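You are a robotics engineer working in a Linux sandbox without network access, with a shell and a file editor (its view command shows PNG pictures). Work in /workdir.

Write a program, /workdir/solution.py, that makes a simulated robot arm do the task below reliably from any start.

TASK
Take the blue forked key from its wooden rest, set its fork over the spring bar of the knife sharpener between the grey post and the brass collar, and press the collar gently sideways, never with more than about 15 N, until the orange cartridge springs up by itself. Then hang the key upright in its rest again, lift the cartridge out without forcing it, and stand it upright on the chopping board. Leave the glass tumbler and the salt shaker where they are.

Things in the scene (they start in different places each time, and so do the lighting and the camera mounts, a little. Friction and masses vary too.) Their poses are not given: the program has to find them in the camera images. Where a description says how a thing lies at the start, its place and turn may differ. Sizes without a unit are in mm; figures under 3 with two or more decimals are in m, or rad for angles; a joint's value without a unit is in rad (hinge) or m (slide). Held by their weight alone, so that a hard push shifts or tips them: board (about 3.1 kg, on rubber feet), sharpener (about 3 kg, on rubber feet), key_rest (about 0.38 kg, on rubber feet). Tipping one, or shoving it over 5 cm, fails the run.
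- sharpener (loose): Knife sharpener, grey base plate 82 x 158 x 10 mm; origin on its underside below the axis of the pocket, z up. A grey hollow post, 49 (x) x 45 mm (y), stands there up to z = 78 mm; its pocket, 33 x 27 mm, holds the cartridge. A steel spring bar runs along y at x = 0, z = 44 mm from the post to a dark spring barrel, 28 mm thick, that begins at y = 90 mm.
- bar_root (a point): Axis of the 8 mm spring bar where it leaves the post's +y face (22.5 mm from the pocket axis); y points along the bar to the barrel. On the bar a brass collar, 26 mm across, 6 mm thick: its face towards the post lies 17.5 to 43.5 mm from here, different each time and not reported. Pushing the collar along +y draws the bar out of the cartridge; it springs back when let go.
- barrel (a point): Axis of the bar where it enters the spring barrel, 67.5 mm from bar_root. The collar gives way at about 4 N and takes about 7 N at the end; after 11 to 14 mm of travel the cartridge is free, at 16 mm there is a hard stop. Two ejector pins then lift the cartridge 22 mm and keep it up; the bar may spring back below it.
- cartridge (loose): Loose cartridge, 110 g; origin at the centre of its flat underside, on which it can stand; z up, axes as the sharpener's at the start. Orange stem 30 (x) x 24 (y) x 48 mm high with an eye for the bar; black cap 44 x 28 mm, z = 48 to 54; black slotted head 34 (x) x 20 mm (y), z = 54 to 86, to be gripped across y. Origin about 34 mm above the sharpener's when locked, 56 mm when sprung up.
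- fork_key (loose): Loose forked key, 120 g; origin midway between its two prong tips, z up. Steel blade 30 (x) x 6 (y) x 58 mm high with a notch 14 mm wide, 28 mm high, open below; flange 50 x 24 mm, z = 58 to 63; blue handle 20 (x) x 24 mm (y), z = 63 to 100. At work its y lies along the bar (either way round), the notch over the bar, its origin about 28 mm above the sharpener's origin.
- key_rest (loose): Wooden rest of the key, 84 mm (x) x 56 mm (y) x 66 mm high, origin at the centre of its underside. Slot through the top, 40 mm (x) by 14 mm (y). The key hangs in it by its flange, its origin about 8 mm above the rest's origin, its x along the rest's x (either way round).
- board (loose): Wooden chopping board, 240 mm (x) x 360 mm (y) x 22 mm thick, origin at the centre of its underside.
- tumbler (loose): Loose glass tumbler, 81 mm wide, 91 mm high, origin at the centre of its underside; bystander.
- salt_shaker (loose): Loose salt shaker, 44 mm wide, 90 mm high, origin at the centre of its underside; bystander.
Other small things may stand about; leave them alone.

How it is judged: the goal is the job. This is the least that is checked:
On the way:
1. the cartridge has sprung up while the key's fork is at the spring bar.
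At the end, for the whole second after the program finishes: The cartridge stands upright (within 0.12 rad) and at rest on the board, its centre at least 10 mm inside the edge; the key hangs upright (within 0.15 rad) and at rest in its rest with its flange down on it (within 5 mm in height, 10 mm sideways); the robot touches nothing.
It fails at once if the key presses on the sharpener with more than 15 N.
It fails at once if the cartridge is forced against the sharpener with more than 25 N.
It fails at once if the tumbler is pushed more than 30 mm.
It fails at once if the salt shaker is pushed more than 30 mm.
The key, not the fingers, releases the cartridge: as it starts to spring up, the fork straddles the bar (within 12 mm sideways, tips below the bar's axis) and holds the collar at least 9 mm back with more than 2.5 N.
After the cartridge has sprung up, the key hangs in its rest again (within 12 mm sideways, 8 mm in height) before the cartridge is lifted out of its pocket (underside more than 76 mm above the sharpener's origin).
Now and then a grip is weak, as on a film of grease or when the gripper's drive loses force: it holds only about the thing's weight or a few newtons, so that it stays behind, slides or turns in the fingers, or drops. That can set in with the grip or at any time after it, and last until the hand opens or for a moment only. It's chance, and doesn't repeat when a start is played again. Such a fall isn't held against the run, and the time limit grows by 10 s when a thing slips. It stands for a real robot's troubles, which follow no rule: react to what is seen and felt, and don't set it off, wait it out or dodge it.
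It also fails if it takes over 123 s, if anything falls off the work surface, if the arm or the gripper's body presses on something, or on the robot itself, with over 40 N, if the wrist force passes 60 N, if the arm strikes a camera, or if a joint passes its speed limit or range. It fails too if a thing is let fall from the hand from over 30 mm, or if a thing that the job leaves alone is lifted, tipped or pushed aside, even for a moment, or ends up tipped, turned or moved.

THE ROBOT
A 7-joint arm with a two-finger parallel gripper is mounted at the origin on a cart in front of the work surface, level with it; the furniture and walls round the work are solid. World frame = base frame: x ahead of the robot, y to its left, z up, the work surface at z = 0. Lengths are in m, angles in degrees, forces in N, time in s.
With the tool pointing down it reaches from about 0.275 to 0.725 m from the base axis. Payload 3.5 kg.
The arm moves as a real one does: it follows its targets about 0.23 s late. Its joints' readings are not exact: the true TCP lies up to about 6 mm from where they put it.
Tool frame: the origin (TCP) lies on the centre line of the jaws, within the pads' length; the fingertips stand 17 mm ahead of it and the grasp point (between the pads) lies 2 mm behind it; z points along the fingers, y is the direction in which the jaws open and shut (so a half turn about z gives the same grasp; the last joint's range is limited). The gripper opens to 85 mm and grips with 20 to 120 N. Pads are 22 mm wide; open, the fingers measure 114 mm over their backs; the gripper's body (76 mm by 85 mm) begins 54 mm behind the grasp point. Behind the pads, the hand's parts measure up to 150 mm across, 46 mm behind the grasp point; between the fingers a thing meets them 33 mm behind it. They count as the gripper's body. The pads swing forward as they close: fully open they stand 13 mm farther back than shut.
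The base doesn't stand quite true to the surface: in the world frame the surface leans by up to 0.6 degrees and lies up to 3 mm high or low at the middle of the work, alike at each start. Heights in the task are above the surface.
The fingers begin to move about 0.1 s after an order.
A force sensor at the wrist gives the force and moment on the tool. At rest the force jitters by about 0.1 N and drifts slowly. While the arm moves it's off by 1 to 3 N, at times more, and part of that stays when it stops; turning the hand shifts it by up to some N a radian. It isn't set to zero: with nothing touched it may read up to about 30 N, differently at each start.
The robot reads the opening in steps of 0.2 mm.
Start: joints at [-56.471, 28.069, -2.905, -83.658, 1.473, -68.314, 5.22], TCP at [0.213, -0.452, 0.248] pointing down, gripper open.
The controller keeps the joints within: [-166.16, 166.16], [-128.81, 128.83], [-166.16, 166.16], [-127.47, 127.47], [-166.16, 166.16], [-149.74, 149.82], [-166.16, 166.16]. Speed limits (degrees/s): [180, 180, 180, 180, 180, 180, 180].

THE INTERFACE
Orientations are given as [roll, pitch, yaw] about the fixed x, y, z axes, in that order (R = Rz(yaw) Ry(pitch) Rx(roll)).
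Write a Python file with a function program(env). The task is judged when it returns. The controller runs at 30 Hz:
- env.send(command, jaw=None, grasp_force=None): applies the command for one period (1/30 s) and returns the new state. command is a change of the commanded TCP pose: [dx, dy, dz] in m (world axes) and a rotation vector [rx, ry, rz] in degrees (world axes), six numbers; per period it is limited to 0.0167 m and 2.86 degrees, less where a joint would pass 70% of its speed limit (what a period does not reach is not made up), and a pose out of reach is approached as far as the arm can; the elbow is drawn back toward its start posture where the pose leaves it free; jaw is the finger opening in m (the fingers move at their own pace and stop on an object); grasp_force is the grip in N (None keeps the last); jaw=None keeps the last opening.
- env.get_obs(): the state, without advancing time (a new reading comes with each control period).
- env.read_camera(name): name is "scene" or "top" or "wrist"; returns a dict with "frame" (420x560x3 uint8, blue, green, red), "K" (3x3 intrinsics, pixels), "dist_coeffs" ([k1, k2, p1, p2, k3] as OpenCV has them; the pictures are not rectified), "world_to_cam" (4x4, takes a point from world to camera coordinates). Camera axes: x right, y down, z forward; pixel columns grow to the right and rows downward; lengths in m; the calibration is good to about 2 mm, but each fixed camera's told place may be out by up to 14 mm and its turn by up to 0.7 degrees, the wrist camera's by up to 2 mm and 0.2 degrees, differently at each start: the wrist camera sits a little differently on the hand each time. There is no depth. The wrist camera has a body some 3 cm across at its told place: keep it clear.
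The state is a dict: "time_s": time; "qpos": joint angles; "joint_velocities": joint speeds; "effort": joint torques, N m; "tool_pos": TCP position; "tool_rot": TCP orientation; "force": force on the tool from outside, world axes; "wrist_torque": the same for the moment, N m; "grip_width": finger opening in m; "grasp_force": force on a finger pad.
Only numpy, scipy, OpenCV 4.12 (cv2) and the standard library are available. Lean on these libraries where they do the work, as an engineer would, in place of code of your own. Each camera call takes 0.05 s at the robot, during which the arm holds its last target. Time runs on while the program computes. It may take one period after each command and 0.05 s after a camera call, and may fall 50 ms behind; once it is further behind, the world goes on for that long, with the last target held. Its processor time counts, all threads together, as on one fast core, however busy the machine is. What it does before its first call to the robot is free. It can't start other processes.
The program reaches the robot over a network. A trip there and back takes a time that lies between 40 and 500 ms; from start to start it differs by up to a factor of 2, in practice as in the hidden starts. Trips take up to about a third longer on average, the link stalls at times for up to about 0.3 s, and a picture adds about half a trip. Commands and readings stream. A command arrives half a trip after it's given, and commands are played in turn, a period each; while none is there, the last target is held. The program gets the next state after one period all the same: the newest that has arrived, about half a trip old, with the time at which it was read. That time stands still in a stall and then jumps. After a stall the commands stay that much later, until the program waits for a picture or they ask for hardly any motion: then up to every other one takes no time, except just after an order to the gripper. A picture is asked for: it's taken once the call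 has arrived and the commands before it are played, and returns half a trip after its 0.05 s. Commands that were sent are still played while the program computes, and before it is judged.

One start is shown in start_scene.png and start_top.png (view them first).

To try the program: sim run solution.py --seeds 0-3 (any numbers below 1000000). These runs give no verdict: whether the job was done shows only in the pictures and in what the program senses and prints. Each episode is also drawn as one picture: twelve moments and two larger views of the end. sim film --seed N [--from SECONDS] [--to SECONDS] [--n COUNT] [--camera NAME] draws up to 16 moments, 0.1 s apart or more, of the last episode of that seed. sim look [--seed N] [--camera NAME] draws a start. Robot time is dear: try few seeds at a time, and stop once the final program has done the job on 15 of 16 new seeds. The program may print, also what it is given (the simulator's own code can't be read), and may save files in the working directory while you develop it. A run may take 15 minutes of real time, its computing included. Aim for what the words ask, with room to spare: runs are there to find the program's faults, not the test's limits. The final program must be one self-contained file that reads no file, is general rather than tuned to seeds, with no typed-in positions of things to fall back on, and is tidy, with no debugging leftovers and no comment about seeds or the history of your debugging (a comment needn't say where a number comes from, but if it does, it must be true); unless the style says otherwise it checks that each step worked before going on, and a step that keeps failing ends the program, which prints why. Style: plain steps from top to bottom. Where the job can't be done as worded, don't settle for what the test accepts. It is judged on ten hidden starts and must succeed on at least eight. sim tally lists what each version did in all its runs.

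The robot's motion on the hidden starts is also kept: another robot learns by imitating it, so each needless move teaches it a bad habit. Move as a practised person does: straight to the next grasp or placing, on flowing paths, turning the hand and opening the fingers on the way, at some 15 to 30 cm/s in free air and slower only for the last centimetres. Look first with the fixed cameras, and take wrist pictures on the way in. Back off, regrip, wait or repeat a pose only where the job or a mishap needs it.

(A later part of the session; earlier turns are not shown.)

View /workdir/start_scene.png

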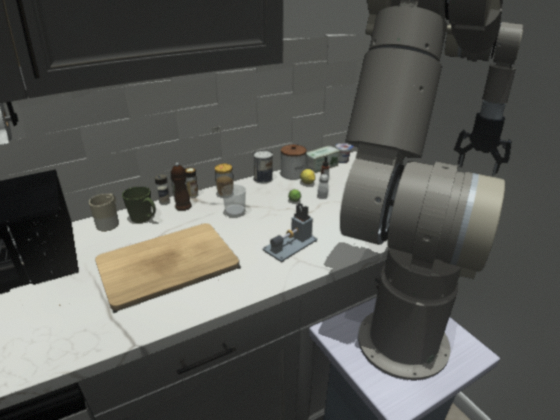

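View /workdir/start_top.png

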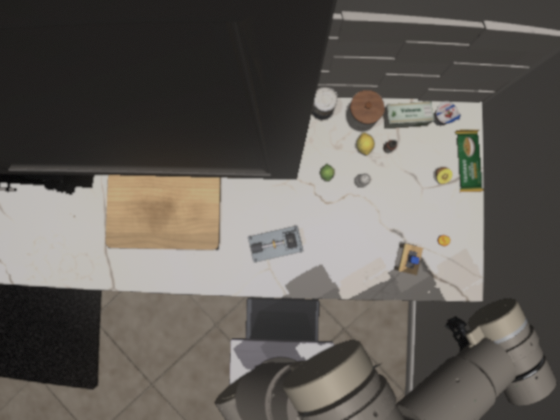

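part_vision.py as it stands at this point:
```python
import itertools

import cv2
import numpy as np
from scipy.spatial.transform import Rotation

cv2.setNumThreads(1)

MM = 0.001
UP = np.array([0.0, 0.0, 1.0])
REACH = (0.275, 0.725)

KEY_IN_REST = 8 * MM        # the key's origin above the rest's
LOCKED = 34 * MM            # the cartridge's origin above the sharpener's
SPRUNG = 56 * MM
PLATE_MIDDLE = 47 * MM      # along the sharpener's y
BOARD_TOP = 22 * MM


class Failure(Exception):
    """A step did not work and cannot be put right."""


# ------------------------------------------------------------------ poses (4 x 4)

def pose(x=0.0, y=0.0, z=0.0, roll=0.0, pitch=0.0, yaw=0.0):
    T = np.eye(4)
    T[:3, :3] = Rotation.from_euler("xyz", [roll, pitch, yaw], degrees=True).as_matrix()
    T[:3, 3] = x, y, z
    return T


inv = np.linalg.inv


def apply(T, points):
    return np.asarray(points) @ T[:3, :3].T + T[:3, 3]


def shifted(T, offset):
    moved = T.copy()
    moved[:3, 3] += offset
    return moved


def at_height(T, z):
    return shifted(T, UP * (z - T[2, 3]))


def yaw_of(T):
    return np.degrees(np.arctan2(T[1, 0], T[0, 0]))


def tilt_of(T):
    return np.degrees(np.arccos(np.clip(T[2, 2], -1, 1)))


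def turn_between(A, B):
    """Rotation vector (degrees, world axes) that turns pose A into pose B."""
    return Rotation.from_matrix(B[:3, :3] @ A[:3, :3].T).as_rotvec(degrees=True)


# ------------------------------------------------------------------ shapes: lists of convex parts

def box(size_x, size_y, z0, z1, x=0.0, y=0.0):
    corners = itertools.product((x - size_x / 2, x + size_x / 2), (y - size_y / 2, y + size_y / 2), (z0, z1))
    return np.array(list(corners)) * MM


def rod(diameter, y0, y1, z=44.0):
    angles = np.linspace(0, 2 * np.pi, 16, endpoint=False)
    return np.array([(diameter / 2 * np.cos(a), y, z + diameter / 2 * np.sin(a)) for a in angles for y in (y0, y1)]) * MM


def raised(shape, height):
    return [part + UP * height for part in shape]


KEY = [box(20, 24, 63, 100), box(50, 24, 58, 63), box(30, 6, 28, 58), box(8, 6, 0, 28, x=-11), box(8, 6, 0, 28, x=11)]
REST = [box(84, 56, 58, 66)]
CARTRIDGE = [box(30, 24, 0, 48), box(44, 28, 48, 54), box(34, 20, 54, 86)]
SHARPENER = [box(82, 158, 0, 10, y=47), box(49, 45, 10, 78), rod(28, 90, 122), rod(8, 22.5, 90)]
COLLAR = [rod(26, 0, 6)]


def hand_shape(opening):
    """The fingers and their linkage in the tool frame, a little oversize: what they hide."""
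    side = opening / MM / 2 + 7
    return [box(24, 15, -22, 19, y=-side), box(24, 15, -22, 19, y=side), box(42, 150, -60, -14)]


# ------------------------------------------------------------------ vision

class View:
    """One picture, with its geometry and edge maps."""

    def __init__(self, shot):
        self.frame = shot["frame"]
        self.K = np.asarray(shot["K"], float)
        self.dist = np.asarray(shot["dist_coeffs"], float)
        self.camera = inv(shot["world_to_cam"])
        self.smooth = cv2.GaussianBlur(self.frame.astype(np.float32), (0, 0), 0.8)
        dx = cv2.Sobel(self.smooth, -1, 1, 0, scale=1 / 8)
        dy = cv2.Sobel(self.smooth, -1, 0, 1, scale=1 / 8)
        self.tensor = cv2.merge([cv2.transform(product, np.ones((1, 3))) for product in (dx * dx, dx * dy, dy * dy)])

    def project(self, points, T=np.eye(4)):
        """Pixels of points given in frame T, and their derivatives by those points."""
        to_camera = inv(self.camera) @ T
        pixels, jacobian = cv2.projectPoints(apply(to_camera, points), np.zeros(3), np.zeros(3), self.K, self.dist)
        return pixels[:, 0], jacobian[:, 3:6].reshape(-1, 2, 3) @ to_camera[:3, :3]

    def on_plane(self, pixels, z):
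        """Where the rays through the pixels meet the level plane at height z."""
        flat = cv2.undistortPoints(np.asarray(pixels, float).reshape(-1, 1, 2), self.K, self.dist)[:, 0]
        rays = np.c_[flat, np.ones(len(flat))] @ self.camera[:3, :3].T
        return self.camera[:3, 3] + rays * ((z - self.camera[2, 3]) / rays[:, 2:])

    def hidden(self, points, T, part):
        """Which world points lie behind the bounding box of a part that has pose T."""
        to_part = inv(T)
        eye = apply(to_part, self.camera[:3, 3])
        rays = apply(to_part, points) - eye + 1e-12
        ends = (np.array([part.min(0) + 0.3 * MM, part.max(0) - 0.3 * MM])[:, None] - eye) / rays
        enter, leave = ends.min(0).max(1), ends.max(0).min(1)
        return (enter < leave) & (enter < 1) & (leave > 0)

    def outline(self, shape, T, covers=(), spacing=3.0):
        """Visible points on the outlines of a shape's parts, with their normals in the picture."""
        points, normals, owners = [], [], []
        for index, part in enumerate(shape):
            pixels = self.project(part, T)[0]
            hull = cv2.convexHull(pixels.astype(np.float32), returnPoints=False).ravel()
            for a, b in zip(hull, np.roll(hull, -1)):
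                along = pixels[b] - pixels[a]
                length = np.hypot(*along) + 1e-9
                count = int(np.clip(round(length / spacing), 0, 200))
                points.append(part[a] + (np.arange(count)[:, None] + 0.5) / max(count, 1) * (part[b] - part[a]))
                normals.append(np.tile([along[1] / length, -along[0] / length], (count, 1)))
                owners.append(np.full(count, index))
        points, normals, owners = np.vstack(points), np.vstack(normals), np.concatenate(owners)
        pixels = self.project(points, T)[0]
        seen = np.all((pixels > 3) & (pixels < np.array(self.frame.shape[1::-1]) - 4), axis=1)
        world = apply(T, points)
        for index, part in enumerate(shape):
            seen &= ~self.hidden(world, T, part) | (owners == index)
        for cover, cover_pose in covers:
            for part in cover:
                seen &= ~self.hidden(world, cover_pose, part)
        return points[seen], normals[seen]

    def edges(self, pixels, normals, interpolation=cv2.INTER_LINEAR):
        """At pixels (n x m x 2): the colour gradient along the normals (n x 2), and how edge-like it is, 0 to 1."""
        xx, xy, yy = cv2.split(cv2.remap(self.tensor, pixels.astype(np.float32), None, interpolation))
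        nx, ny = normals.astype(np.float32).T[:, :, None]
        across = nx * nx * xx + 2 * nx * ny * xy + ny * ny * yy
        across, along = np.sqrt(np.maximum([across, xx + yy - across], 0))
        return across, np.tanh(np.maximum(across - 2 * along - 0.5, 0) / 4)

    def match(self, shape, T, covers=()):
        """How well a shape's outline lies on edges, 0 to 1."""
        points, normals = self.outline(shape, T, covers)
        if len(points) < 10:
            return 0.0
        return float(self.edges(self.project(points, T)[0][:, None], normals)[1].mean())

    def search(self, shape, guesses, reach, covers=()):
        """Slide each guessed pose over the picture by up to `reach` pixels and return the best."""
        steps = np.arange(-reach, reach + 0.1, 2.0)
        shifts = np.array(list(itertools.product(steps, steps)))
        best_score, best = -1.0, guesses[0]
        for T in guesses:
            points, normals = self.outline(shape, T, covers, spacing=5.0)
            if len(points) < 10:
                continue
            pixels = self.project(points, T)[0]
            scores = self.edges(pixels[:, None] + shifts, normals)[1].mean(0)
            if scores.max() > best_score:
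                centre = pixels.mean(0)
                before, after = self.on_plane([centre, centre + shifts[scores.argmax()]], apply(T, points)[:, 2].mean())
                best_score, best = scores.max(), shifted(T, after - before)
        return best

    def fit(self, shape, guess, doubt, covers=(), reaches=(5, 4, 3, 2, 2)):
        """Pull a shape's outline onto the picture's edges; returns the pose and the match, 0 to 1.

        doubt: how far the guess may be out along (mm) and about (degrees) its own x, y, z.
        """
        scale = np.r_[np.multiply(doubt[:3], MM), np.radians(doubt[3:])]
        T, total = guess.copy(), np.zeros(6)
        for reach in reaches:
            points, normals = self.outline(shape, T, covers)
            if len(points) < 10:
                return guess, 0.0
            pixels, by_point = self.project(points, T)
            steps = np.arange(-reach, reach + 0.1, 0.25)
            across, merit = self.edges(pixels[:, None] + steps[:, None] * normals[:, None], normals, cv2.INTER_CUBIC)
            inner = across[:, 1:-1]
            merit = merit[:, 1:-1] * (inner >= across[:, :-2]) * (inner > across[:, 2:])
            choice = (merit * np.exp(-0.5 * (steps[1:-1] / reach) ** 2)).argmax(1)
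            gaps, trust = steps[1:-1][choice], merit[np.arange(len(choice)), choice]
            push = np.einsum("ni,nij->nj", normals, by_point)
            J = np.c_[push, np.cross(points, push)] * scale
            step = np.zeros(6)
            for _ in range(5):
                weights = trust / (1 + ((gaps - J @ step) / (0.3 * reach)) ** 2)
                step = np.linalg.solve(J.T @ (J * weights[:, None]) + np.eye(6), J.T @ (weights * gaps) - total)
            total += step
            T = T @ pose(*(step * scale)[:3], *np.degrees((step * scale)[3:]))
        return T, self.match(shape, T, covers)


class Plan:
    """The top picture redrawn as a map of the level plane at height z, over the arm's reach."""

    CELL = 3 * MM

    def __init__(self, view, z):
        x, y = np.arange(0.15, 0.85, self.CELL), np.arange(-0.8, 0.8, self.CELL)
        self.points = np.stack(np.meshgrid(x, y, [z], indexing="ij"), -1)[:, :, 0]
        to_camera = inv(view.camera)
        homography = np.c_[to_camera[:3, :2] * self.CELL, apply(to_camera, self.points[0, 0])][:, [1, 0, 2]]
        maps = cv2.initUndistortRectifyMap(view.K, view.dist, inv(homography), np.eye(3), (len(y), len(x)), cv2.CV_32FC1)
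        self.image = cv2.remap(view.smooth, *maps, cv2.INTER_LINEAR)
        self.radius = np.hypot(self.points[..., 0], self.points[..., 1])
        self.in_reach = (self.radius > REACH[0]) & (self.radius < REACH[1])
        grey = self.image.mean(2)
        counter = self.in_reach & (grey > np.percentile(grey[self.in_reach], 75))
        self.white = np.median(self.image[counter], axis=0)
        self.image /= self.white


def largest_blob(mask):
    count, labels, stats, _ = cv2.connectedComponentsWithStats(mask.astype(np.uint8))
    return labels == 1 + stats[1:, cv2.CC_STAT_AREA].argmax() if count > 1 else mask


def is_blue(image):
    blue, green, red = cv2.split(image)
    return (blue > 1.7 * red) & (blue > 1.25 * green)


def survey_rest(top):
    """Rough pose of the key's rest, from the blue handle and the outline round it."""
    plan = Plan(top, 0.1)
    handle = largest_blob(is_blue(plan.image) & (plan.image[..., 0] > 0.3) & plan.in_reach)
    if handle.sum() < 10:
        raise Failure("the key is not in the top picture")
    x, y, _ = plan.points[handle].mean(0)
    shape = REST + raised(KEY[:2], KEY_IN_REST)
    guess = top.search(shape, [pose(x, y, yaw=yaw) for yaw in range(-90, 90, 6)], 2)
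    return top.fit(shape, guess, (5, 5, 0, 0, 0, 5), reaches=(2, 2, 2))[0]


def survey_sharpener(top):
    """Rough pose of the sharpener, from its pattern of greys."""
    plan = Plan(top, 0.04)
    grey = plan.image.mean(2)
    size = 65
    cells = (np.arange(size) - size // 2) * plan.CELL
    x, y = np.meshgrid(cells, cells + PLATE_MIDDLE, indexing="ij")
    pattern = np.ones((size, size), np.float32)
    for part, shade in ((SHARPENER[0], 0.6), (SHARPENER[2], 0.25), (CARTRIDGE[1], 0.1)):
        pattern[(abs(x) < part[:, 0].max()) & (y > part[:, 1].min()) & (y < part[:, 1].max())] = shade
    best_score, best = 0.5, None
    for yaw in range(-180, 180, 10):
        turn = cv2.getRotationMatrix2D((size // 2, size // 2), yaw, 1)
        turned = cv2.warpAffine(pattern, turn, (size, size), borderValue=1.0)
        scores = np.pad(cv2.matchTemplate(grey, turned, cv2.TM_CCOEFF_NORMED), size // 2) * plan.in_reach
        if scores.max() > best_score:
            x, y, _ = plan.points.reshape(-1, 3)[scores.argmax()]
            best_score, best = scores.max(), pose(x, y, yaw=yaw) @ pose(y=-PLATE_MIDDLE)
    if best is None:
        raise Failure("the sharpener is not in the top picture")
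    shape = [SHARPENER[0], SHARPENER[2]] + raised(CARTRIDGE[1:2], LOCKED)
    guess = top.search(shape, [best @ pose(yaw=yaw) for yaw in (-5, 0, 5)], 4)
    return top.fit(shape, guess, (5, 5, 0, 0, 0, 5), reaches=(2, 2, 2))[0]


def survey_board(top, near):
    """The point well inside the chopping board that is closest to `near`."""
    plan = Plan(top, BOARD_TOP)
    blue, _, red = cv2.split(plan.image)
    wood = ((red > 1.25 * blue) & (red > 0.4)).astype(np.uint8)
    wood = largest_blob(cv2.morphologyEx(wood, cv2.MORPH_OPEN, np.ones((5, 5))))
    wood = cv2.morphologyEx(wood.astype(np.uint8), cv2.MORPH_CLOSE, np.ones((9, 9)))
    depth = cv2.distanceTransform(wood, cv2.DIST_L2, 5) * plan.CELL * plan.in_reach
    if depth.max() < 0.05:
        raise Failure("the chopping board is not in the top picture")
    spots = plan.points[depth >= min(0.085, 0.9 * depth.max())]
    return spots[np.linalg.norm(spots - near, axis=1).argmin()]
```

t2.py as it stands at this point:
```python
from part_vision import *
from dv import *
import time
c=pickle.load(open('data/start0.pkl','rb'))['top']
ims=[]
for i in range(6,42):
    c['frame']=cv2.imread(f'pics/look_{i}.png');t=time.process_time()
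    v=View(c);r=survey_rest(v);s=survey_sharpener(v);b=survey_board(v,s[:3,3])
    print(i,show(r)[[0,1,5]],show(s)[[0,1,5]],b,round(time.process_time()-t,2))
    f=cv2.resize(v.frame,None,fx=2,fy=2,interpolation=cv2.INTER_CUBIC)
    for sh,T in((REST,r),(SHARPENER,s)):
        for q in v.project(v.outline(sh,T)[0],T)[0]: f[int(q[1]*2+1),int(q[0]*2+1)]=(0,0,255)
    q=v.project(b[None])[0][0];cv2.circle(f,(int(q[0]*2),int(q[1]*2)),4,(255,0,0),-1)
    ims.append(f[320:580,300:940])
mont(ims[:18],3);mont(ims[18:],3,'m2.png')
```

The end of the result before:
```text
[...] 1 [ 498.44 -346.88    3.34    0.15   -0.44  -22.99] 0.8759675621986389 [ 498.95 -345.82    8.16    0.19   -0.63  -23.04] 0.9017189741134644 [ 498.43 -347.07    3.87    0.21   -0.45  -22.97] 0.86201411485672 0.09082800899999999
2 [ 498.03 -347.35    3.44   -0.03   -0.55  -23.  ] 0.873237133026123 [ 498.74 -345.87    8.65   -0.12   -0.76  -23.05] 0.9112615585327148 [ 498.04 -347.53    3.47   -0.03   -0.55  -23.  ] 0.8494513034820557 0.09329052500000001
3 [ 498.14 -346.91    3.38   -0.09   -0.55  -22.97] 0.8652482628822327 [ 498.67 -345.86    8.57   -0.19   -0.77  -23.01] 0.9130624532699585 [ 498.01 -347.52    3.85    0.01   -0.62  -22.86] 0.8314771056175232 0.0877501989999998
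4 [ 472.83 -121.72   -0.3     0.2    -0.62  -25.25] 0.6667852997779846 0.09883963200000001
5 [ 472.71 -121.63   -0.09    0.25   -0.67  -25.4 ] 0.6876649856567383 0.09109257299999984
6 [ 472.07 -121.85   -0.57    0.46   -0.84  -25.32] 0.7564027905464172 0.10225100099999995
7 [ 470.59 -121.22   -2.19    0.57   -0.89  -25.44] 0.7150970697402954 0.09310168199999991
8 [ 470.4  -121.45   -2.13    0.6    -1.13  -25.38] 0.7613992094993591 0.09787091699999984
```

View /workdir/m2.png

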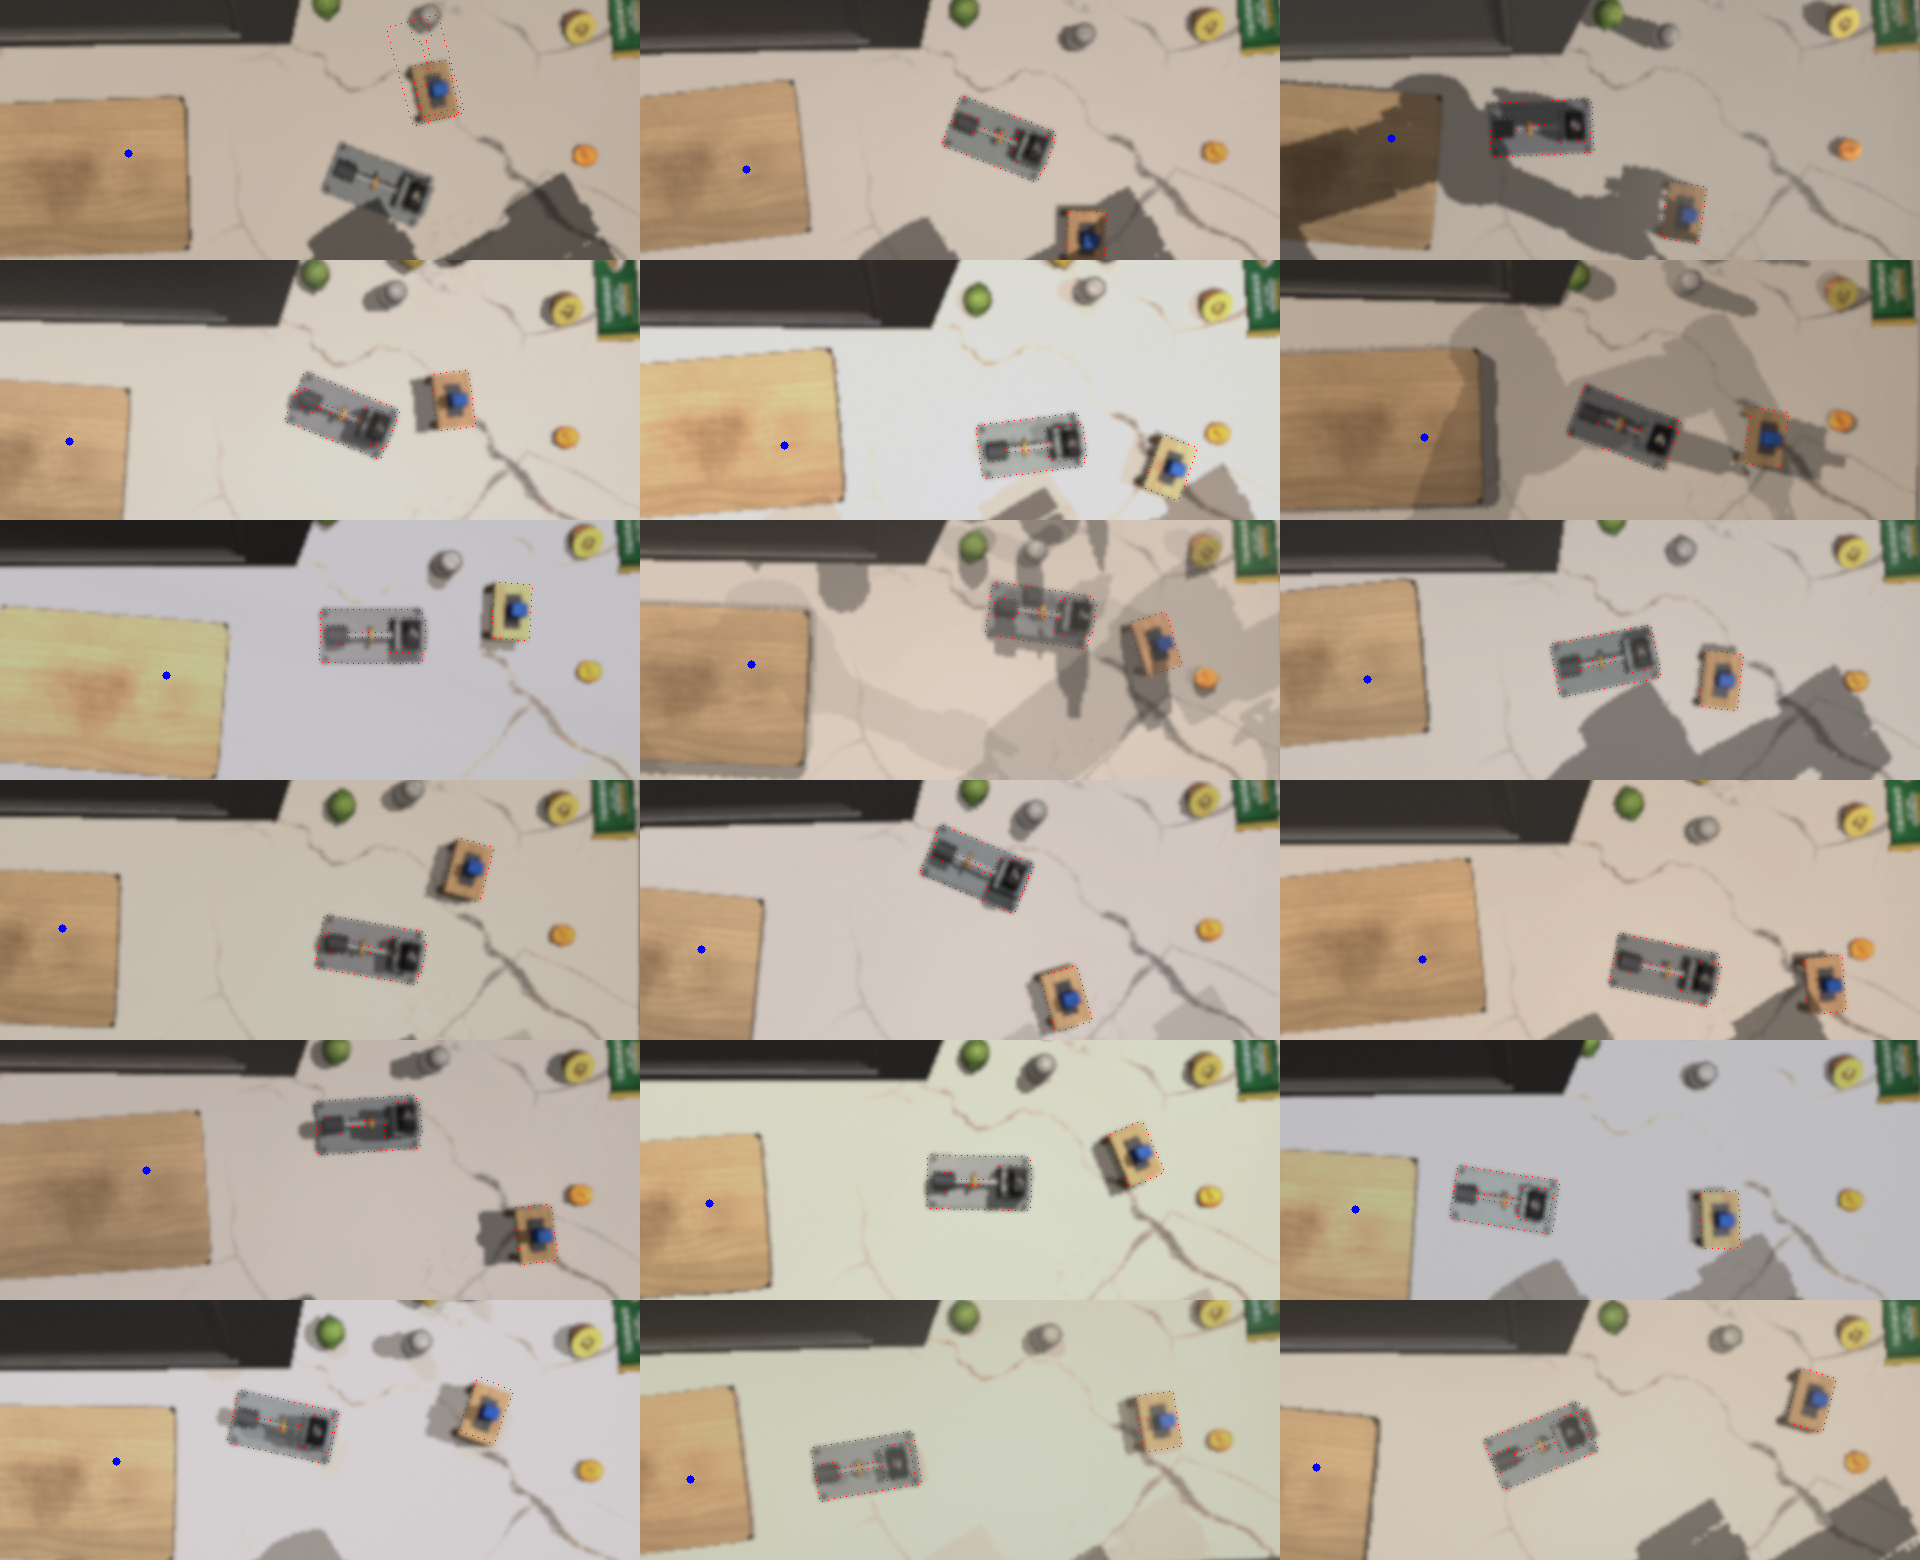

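```bash
cd /workdir; python3 - <<'E'
s=open('part_vision.py').read()
a=s.index('def is_blue');b=s.index('def survey_board')
s=s[:a]+'''def blueness(image):
    blue, green, red = cv2.split(image)
    return (blue - np.maximum(red, green)) / (blue + 0.1)


def survey_rest(top):
    """Rough pose of the key's rest, from the blue handle and the outline round it."""
    plan = Plan(top, 0.1)
    blue = cv2.blur(blueness(plan.image), (3, 3)) * plan.in_reach
    if blue.max() < 0.1:
        raise Failure("the key is not in the top picture")
    x, y, _ = plan.points[largest_blob(blue > 0.6 * blue.max())].mean(0)
    shape = REST + raised(KEY[:2], KEY_IN_REST)
    guess = top.search(shape, [pose(x, y, yaw=yaw) for yaw in range(-90, 90, 6)], 2)
    return top.fit(shape, guess, (5, 5, 0, 0, 0, 5), reaches=(2, 2, 2))[0]


def survey_sharpener(top, rest):
    """Rough pose of the sharpener: its pattern of greys proposes, its outline decides."""
    plan = Plan(top, 0.04)
    grey = np.log(plan.image.mean(2) + 0.2)
    grey -= cv2.GaussianBlur(grey, (0, 0), 8)
    free = plan.in_reach & (np.linalg.norm(plan.points - rest[:3, 3], axis=2) > 0.09)
    size = 65
    cells = (np.arange(size) - size // 2) * plan.CELL
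    x, y = np.meshgrid(cells, cells + PLATE_MIDDLE, indexing="ij")
    pattern = np.zeros((size, size), np.float32)
    for part, shade in ((SHARPENER[0], -0.4), (SHARPENER[2], -0.9), (CARTRIDGE[1], -1.3)):
        pattern[(abs(x) < part[:, 0].max()) & (y > part[:, 1].min()) & (y < part[:, 1].max())] = shade
    pattern -= cv2.GaussianBlur(pattern, (0, 0), 8)
    proposals = []
    for yaw in range(-180, 180, 10):
        turned = cv2.warpAffine(pattern, cv2.getRotationMatrix2D((size // 2, size // 2), yaw, 1), (size, size))
        scores = np.pad(cv2.matchTemplate(grey, turned, cv2.TM_CCOEFF_NORMED), size // 2) * free
        x, y, _ = plan.points.reshape(-1, 3)[scores.argmax()]
        proposals.append((scores.max(), pose(x, y, yaw=yaw) @ pose(y=-PLATE_MIDDLE)))
    shape = [SHARPENER[0], SHARPENER[2]] + raised(CARTRIDGE[1:2], LOCKED)
    fits = []
    for likeness, T in sorted(proposals, key=lambda proposal: -proposal[0])[:5]:
        T, match = top.fit(shape, top.search(shape, [T], 4), (5, 5, 0, 0, 0, 8), reaches=(3, 2, 2))
        fits.append((likeness * match, T))
    score, T = max(fits, key=lambda fit: fit[0])
    if score < 0.15:
        raise Failure("the sharpener is not in the top picture")
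    return T


'''+s[b:]
open('part_vision.py','w').write(s)
s=s.replace("    if score < 0.15:","    print([(round(float(f[0]),2),round(yaw_of(f[1]))) for f in fits],end=' ')\n    if score < 0.15:")
open('pv2.py','w').write(s)
E
sed -i 's/survey_sharpener(v)/survey_sharpener(v,r)/; s/from part_vision/from pv2/' t2.py; python3 t2.py
cat > part_arm.py <<'E'


# ------------------------------------------------------------------ the arm

PERIOD = 1 / 30
FAST = 0.25                 # m/s in free air
TURN_RATE = 70.0            # degrees/s


class Arm:
    """Streams smooth motions and keeps track of the commanded pose."""

    def __init__(self, env):
        self.env = env
        self.state = env.get_obs()
        self.target = self.tool
        self.jaw = self.grip_force = None
        self.camera_mount = inv(self.tool) @ inv(env.read_camera("wrist")["world_to_cam"])

    @property
    def tool(self):
        return pose(*self.state["tool_pos"], *self.state["tool_rot"])

    @property
    def force(self):
        return np.array(self.state["force"])

    @property
    def opening(self):
        return self.state["grip_width"]

    def step(self, target):
        command = np.r_[target[:3, 3] - self.target[:3, 3], turn_between(self.target, target)]
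        self.state = self.env.send(command, jaw=self.jaw, grasp_force=self.grip_force)
        self.jaw = self.grip_force = None
        self.target = target

    def hold(self, seconds):
        for _ in range(round(seconds / PERIOD)):
            self.step(self.target)

    def move(self, *legs, until=None):
        """Run through (pose, speed) legs with rounded corners. Returns True if `until` broke the move off."""
        start = self.target
        times, knots = [0.0], [np.r_[start[:3, 3], 0, 0, 0]]
        for goal, speed in legs:
            knots.append(np.r_[goal[:3, 3], turn_between(start, goal)])
            way, turn = np.linalg.norm((knots[-1] - knots[-2]).reshape(2, 3), axis=1)
            times.append(times[-1] + max(way / speed, turn / TURN_RATE, 1e-6))
        window = np.hanning(11)
        clock = np.arange(-10 * PERIOD, times[-1] + 10 * PERIOD, PERIOD)
        path = [np.convolve(np.interp(clock, times, values), window / window.sum(), "valid") for values in np.transpose(knots)]
        for point in np.transpose(path)[2:]:
            target = np.eye(4)
            target[:3, :3] = Rotation.from_rotvec(point[3:], degrees=True).as_matrix() @ start[:3, :3]
            target[:3, 3] = point[:3]
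            self.step(target)
            if until and until():
                return True
        return False

    def look(self):
        """A wrist picture; it knows where the hand was, and what the hand hides."""
        view = View(self.env.read_camera("wrist"))
        self.step(self.target)
        view.tool = view.camera @ inv(self.camera_mount)
        view.hand = [(hand_shape(self.opening), view.tool)]
        return view
E
cat > harness.py <<'E'


import pickle, os
class Rec:
    def __init__(s,env): s.env=env;s.log=[];s.pics=[];s.cmd=np.zeros(3)
    def get_obs(s): return s.env.get_obs()
    def send(s,c,jaw=None,grasp_force=None):
        o=s.env.send(c,jaw=jaw,grasp_force=grasp_force);s.cmd=s.cmd+np.array(c[:3]);s.log.append((s.cmd,o,jaw));return o
    def read_camera(s,n):
        c=s.env.read_camera(n);s.pics.append((n,c,s.env.get_obs(),len(s.log)));return c
_program=program
def program(env):
    r=Rec(env)
    try: _program(r)
    finally:
        k=len([f for f in os.listdir('data') if f.startswith('run')]);print('saved run',k)
        pickle.dump((r.log,r.pics),open(f'data/run{k}.pkl','wb'))
E
cat > exp.py <<'E'

def program(env):
    np.set_printoptions(precision=2,suppress=True,linewidth=200)
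    sh=lambda T:np.r_[T[:3,3]*1000,Rotation.from_matrix(T[:3,:3]).as_euler('xyz',degrees=True)]
    arm=Arm(env);arm.hold(.1)
    top=View(env.read_camera('top'))
    rest=survey_rest(top);sharp=survey_sharpener(top,rest)
    arm.hold(.1);print(sh(arm.tool),arm.state['time_s']);arm.target=arm.tool
    G=pose(z=.084,roll=180,yaw=-90)
    arm.jaw=.05
    arm.move((at_height(rest@G,.17),FAST))
    v=arm.look();shape=REST+raised(KEY[:2],KEY_IN_REST)
    r2,q=v.fit(shape,v.search(shape,[rest],50,v.hand),(10,10,8,.3,.3,5),v.hand)
    key,q2=v.fit(KEY[:2],r2@pose(z=.008),(4,4,4,.3,.3,5),v.hand);print(sh(rest),sh(r2),sh(key),q,q2)
    key=pose(*key[:3,3],yaw=yaw_of(key))
    sharp=at_height(shifted(sharp,r2[:3,3]-rest[:3,3]),0)
    g=key@G
    arm.move((shifted(g,UP*.03),.15),(g,.08));arm.hold(.3)
    print('close',len(env.log),sh(arm.tool)-sh(arm.target))
    arm.jaw=0;arm.grip_force=60;arm.hold(1.2);arm.look()
    print('press down',len(env.log))
    arm.move((shifted(g,-UP*.0015),.002));arm.hold(.6)
    hover=at_height(sharp@pose(y=.05)@G,.225)
    arm.move((shifted(g,UP*.02),.1),(at_height(g,.225),.2));arm.look();arm.move((hover,FAST))
    v=arm.look();cov=v.hand+[(KEY,v.tool@inv(G))]
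    shape=SHARPENER+raised(CARTRIDGE[1:],LOCKED)
    s2,q=v.fit(shape,v.search(shape,[sharp],20,cov),(10,10,8,.3,.3,5),cov);print(sh(sharp),sh(s2),q)
    s2=pose(*s2[:3,3],yaw=yaw_of(s2))
    w=lambda y,z:s2@pose(y=y,z=z)@G
    arm.move((w(.0315,.11),.1),(w(.0315,.06),.1));arm.hold(.3);arm.look()
    arm.move((w(.0315,.028),.03));arm.hold(.6);arm.look()
    print('push',len(env.log));f0=arm.force;ax=s2[:3,1]
    arm.move((w(.08,.028),.008),until=lambda:(f0-arm.force)@ax>2.5)
    y=apply(inv(s2),arm.tool[:3,3])[1];print('contact',y,len(env.log))
    arm.move((w(y+.018,.028),.003),until=lambda:(f0-arm.force)@ax>9)
    arm.hold(.5);arm.look()
    arm.move((w(y-.004,.028),.03),(w(y-.004,.06),.1),(w(y-.004,.16),.2),(at_height(g,.244),FAST),(at_height(g,.175),.15));arm.look()
    arm.move((shifted(g,UP*.01),.08),(g,.02));arm.hold(.5);arm.jaw=.05;arm.hold(.5);arm.look()
    C=s2@pose(z=SPRUNG+.077,roll=180)
    arm.move((at_height(g,.15),.2),(at_height(C,.2),FAST));arm.look()
E
cat part_vision.py part_arm.py exp.py harness.py > dev.py; sim run dev.py --seeds 0
```

```text
[(0.7, -26), (0.71, -26), (0.23, 154), (0.23, 153), (0.22, 151)] 6 [ 499.02 -343.37  -23.29] [ 472.07 -118.92  -25.88] [0.47 0.33 0.02] 0.61
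[(0.55, 24), (0.41, 33), (0.37, -156), (0.36, -156), (0.09, -130)] 7 [ 502.84 -440.93    3.38] [ 626.94 -168.86   23.97] [0.5  0.21 0.02] 0.45
[(0.64, -20), (0.45, 160), (0.42, -12), (0.52, -20), (0.42, 160)] 8 [ 571.7  -317.35  -13.58] [ 478.   -118.69  -19.85] [0.48 0.17 0.02] 0.41
[(0.67, 5), (0.64, 5), (0.47, -175), (0.45, -175), (0.19, -171)] 9 [ 570.19 -409.99    2.64] [ 515.6  -178.62    5.09] [0.49 0.32 0.02] 0.46
[(0.67, -20), (0.23, 158), (0.4, -13), (0.23, 157), (0.22, 161)] 10 [ 469.82 -387.45    0.5 ] [ 517.34 -163.37  -20.4 ] [0.52 0.22 0.02] 0.4
[(0.75, -10), (0.61, -11), (0.46, 170), (0.58, -10), (0.39, 162)] 11 [ 553.83 -319.1   -11.54] [488.2   -4.85 -10.35] [0.48 0.28 0.02] 0.4
[(0.59, -8), (0.44, 172), (0.53, -8), (0.48, -10), (0.32, 164)] 12 [ 469.02 -369.26   15.38] [ 626.02 -162.84   -8.05] [0.49 0.25 0.02] 0.4
[(0.62, -13), (0.62, -14), (0.47, 167), (0.21, 164), (0.19, 171)] 13 [ 500.16 -340.1    -8.42] [459.7  -80.62 -13.11] [0.47 0.32 0.02] 0.41
[(0.71, 16), (0.68, 16), (0.46, -164), (0.46, -164), (0.19, -159)] 14 [ 447.84 -364.17   -8.42] [478.59  -7.62  16.36] [0.44 0.32 0.02] 0.39
[(0.63, 14), (0.46, -166), (0.57, 14), (0.45, -166), (0.08, -51)] 15 [ 551.5  -267.34  -20.6 ] [ 448.35 -197.86   13.65] [0.44 0.15 0.02] 0.38
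[(0.6, -17), (0.54, -13), (0.39, 163), (0.38, 164), (0.08, 84)] 16 [ 484.58 -316.55   -6.59] [ 471.6  -192.69  -16.74] [0.44 0.27 0.02] 0.39
[(0.56, -26), (0.54, -26), (0.44, 154), (0.43, 155), (0.26, -8)] 17 [ 415.19 -429.69    0.34] [ 546.42 -176.54  -25.52] [0.47 0.21 0.02] 0.4
[(0.64, -18), (0.59, -18), (0.44, 161), (0.39, 162), (0.32, 153)] 18 [ 424.07 -250.05    0.43] [ 542.45 -170.2   -18.37] [0.51 0.33 0.02] 0.32
[(0.52, -12), (0.3, -2), (0.34, 168), (0.05, -67), (0.43, -12)] 19 [ 648.83 -255.8    15.39] [ 610.56 -125.55  -11.61] [0.54 0.26 0.02] 0.32
[(0.56, 21), (0.33, 12), (0.45, 25), (0.17, -158), (0.05, -77)] 20 [ 552.98 -259.08  -18.14] [481.23 -56.58  20.59] [0.47 0.28 0.02] 0.32
[(0.65, -23), (0.61, -24), (0.46, 158), (0.44, 156), (0.34, 167)] 21 [ 515.04 -333.72   16.27] [ 445.43 -143.58  -22.56] [0.44 0.32 0.02] 0.38
[(0.59, -8), (0.4, 172), (0.53, -7), (0.18, 163), (0.21, 172)] 22 [ 415.92 -258.03    8.23] [ 554.2  -231.95   -7.66] [0.5  0.12 0.02] 0.38
[(0.58, -6), (0.44, 175), (0.55, -6), (0.42, 175), (0.03, 38)] 23 [ 426.08 -254.36    7.  ] [ 552.98 -188.42   -5.93] [0.52 0.3  0.02] 0.4
[(0.52, -22), (0.36, 158), (0.04, -60), (0.44, -21), (0.03, -69)] 24 [ 590.97 -237.87    9.34] [ 434.01 -202.29  -21.66] [0.44 0.22 0.02] 0.39
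[(0.7, -22), (0.48, 158), (0.59, -22), (0.51, -16), (0.39, 149)] 25 [ 371.76 -251.28   -3.36] [ 504.27 -174.37  -21.77] [0.47 0.25 0.02] 0.4
[(0.52, 2), (0.34, -8), (0.36, 10), (0.07, -103), (0.05, -76)] 26 [ 412.18 -188.5    -9.03] [540.93 -27.78   2.23] [0.52 0.25 0.02] 0.41
[(0.59, -22), (0.54, -23), (0.42, 158), (0.4, 157), (0.28, -7)] 27 [ 517.34 -263.62    6.38] [ 478.32 -148.    -22.35] [0.46 0.31 0.02] 0.45
[(0.6, 7), (0.55, 7), (0.44, -173), (0.41, -173), (0.05, -57)] 28 [ 416.55 -379.48  -20.66] [ 455.23 -224.78    6.98] [0.45 0.2  0.02] 0.4
[(0.63, -22), (0.53, -22), (0.43, 159), (0.34, -8), (0.4, 158)] 29 [ 461.28 -312.71  -10.04] [ 460.8  -150.08  -21.52] [0.46 0.2  0.02] 0.38
[(0.59, -1), (0.41, -180), (0.53, 2), (0.51, -1), (0.37, 176)] 30 [ 589.96 -354.58   -5.1 ] [ 555.97 -197.13   -0.58] [0.5  0.16 0.02] 0.41
[(0.43, -8), (0.34, 171), (0.42, -8), (0.22, -179), (0.24, 8)] 31 [ 541.32 -359.28   15.74] [ 581.73 -241.13   -8.45] [0.51 0.25 0.02] 0.39
[(0.6, 11), (0.46, -169), (0.46, 19), (0.43, -169), (0.32, -177)] 32 [ 487.8  -245.28   -7.37] [ 527.98 -125.07   10.86] [0.49 0.28 0.02] 0.38
[(0.62, -10), (0.43, 170), (0.54, -11), (0.42, -4), (0.39, 167)] 33 [ 592.67 -288.27  -17.26] [ 465.65 -193.93  -10.26] [0.51 0.32 0.02] 0.56
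[(0.58, -23), (0.55, -24), (0.43, 157), (0.42, 156), (0.32, -10)] 34 [ 401.73 -222.23   15.16] [ 580.61 -140.68  -23.22] [0.47 0.32 0.02] 0.53
[(0.66, -12), (0.44, 168), (0.57, -13), (0.41, 164), (0.1, 104)] 35 [ 421.34 -402.11    4.77] [ 433.31 -215.03  -12.38] [0.46 0.2  0.02] 0.41
[(0.48, 3), (0.48, 4), (0.33, -177), (0.13, -111), (0.11, 164)] 36 [ 436.19 -388.15    5.51] [ 607.69 -191.78    3.49] [0.53 0.19 0.02] 0.5
[(0.55, -2), (0.52, -2), (0.4, 178), (0.41, 179), (0.07, -60)] 37 [ 556.72 -329.9    22.52] [ 514.64 -146.26   -1.63] [0.48 0.31 0.02] 0.35
[(0.71, -9), (0.47, -16), (0.59, -8), (0.21, 171), (0.21, 167)] 38 [ 459.5  -243.66    0.84] [482.85  29.28  -9.1 ] [0.47 0.3  0.02] 0.4
[(0.6, -12), (0.21, 166), (0.19, 167), (0.17, 153), (0.53, -13)] 39 [ 556.23 -311.92  -19.99] [530.03 -59.84 -12.48] [0.49 0.24 0.02] 0.39
[(0.75, 9), (0.62, 9), (0.47, -171), (0.5, 15), (0.36, -162)] 40 [ 545.24 -364.16    8.46] [488.02  27.32   9.38] [0.46 0.34 0.02] 0.43
[(0.68, 22), (0.44, 31), (0.4, -158), (0.54, 22), (0.37, -157)] 41 [ 576.6  -384.37  -16.33] [529.89 -22.89  22.3 ] [0.48 0.36 0.02] 0.44
seed 0: ran (34.73 s, 0.42 s of it while the program computed)
  peaks (forces smoothed over 0.04 s; joint_speed as a share of its limit): {'wrist_N': 7.97, 'joint_speed': 0.34}
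  printed:
    [ 212.45 -449.42  246.08 -179.93    0.38  -64.74] 1.1333
    [ 499.02 -343.33    0.      0.      0.    -23.25] [ 497.75 -347.57    3.84    0.     -0.2   -23.  ] [ 498.88 -345.62    8.41   -0.08   -0.5   -23.08] 0.8166353106498718 0.893769383430481
    close 91 [  0.25  -2.78   6.8  359.87  -0.37  -0.05]
    press down 128
    [ 470.67 -123.08    0.      0.      0.    -25.99] [ 472.69 -121.8     0.27    0.16   -0.64  -25.21] 0.5994282364845276
    push 355
    contact 0.05157408561856558 460
    saved run 0
seed 0 drawn, picture: /workdir/pics/film_3_0.png
1 run
```

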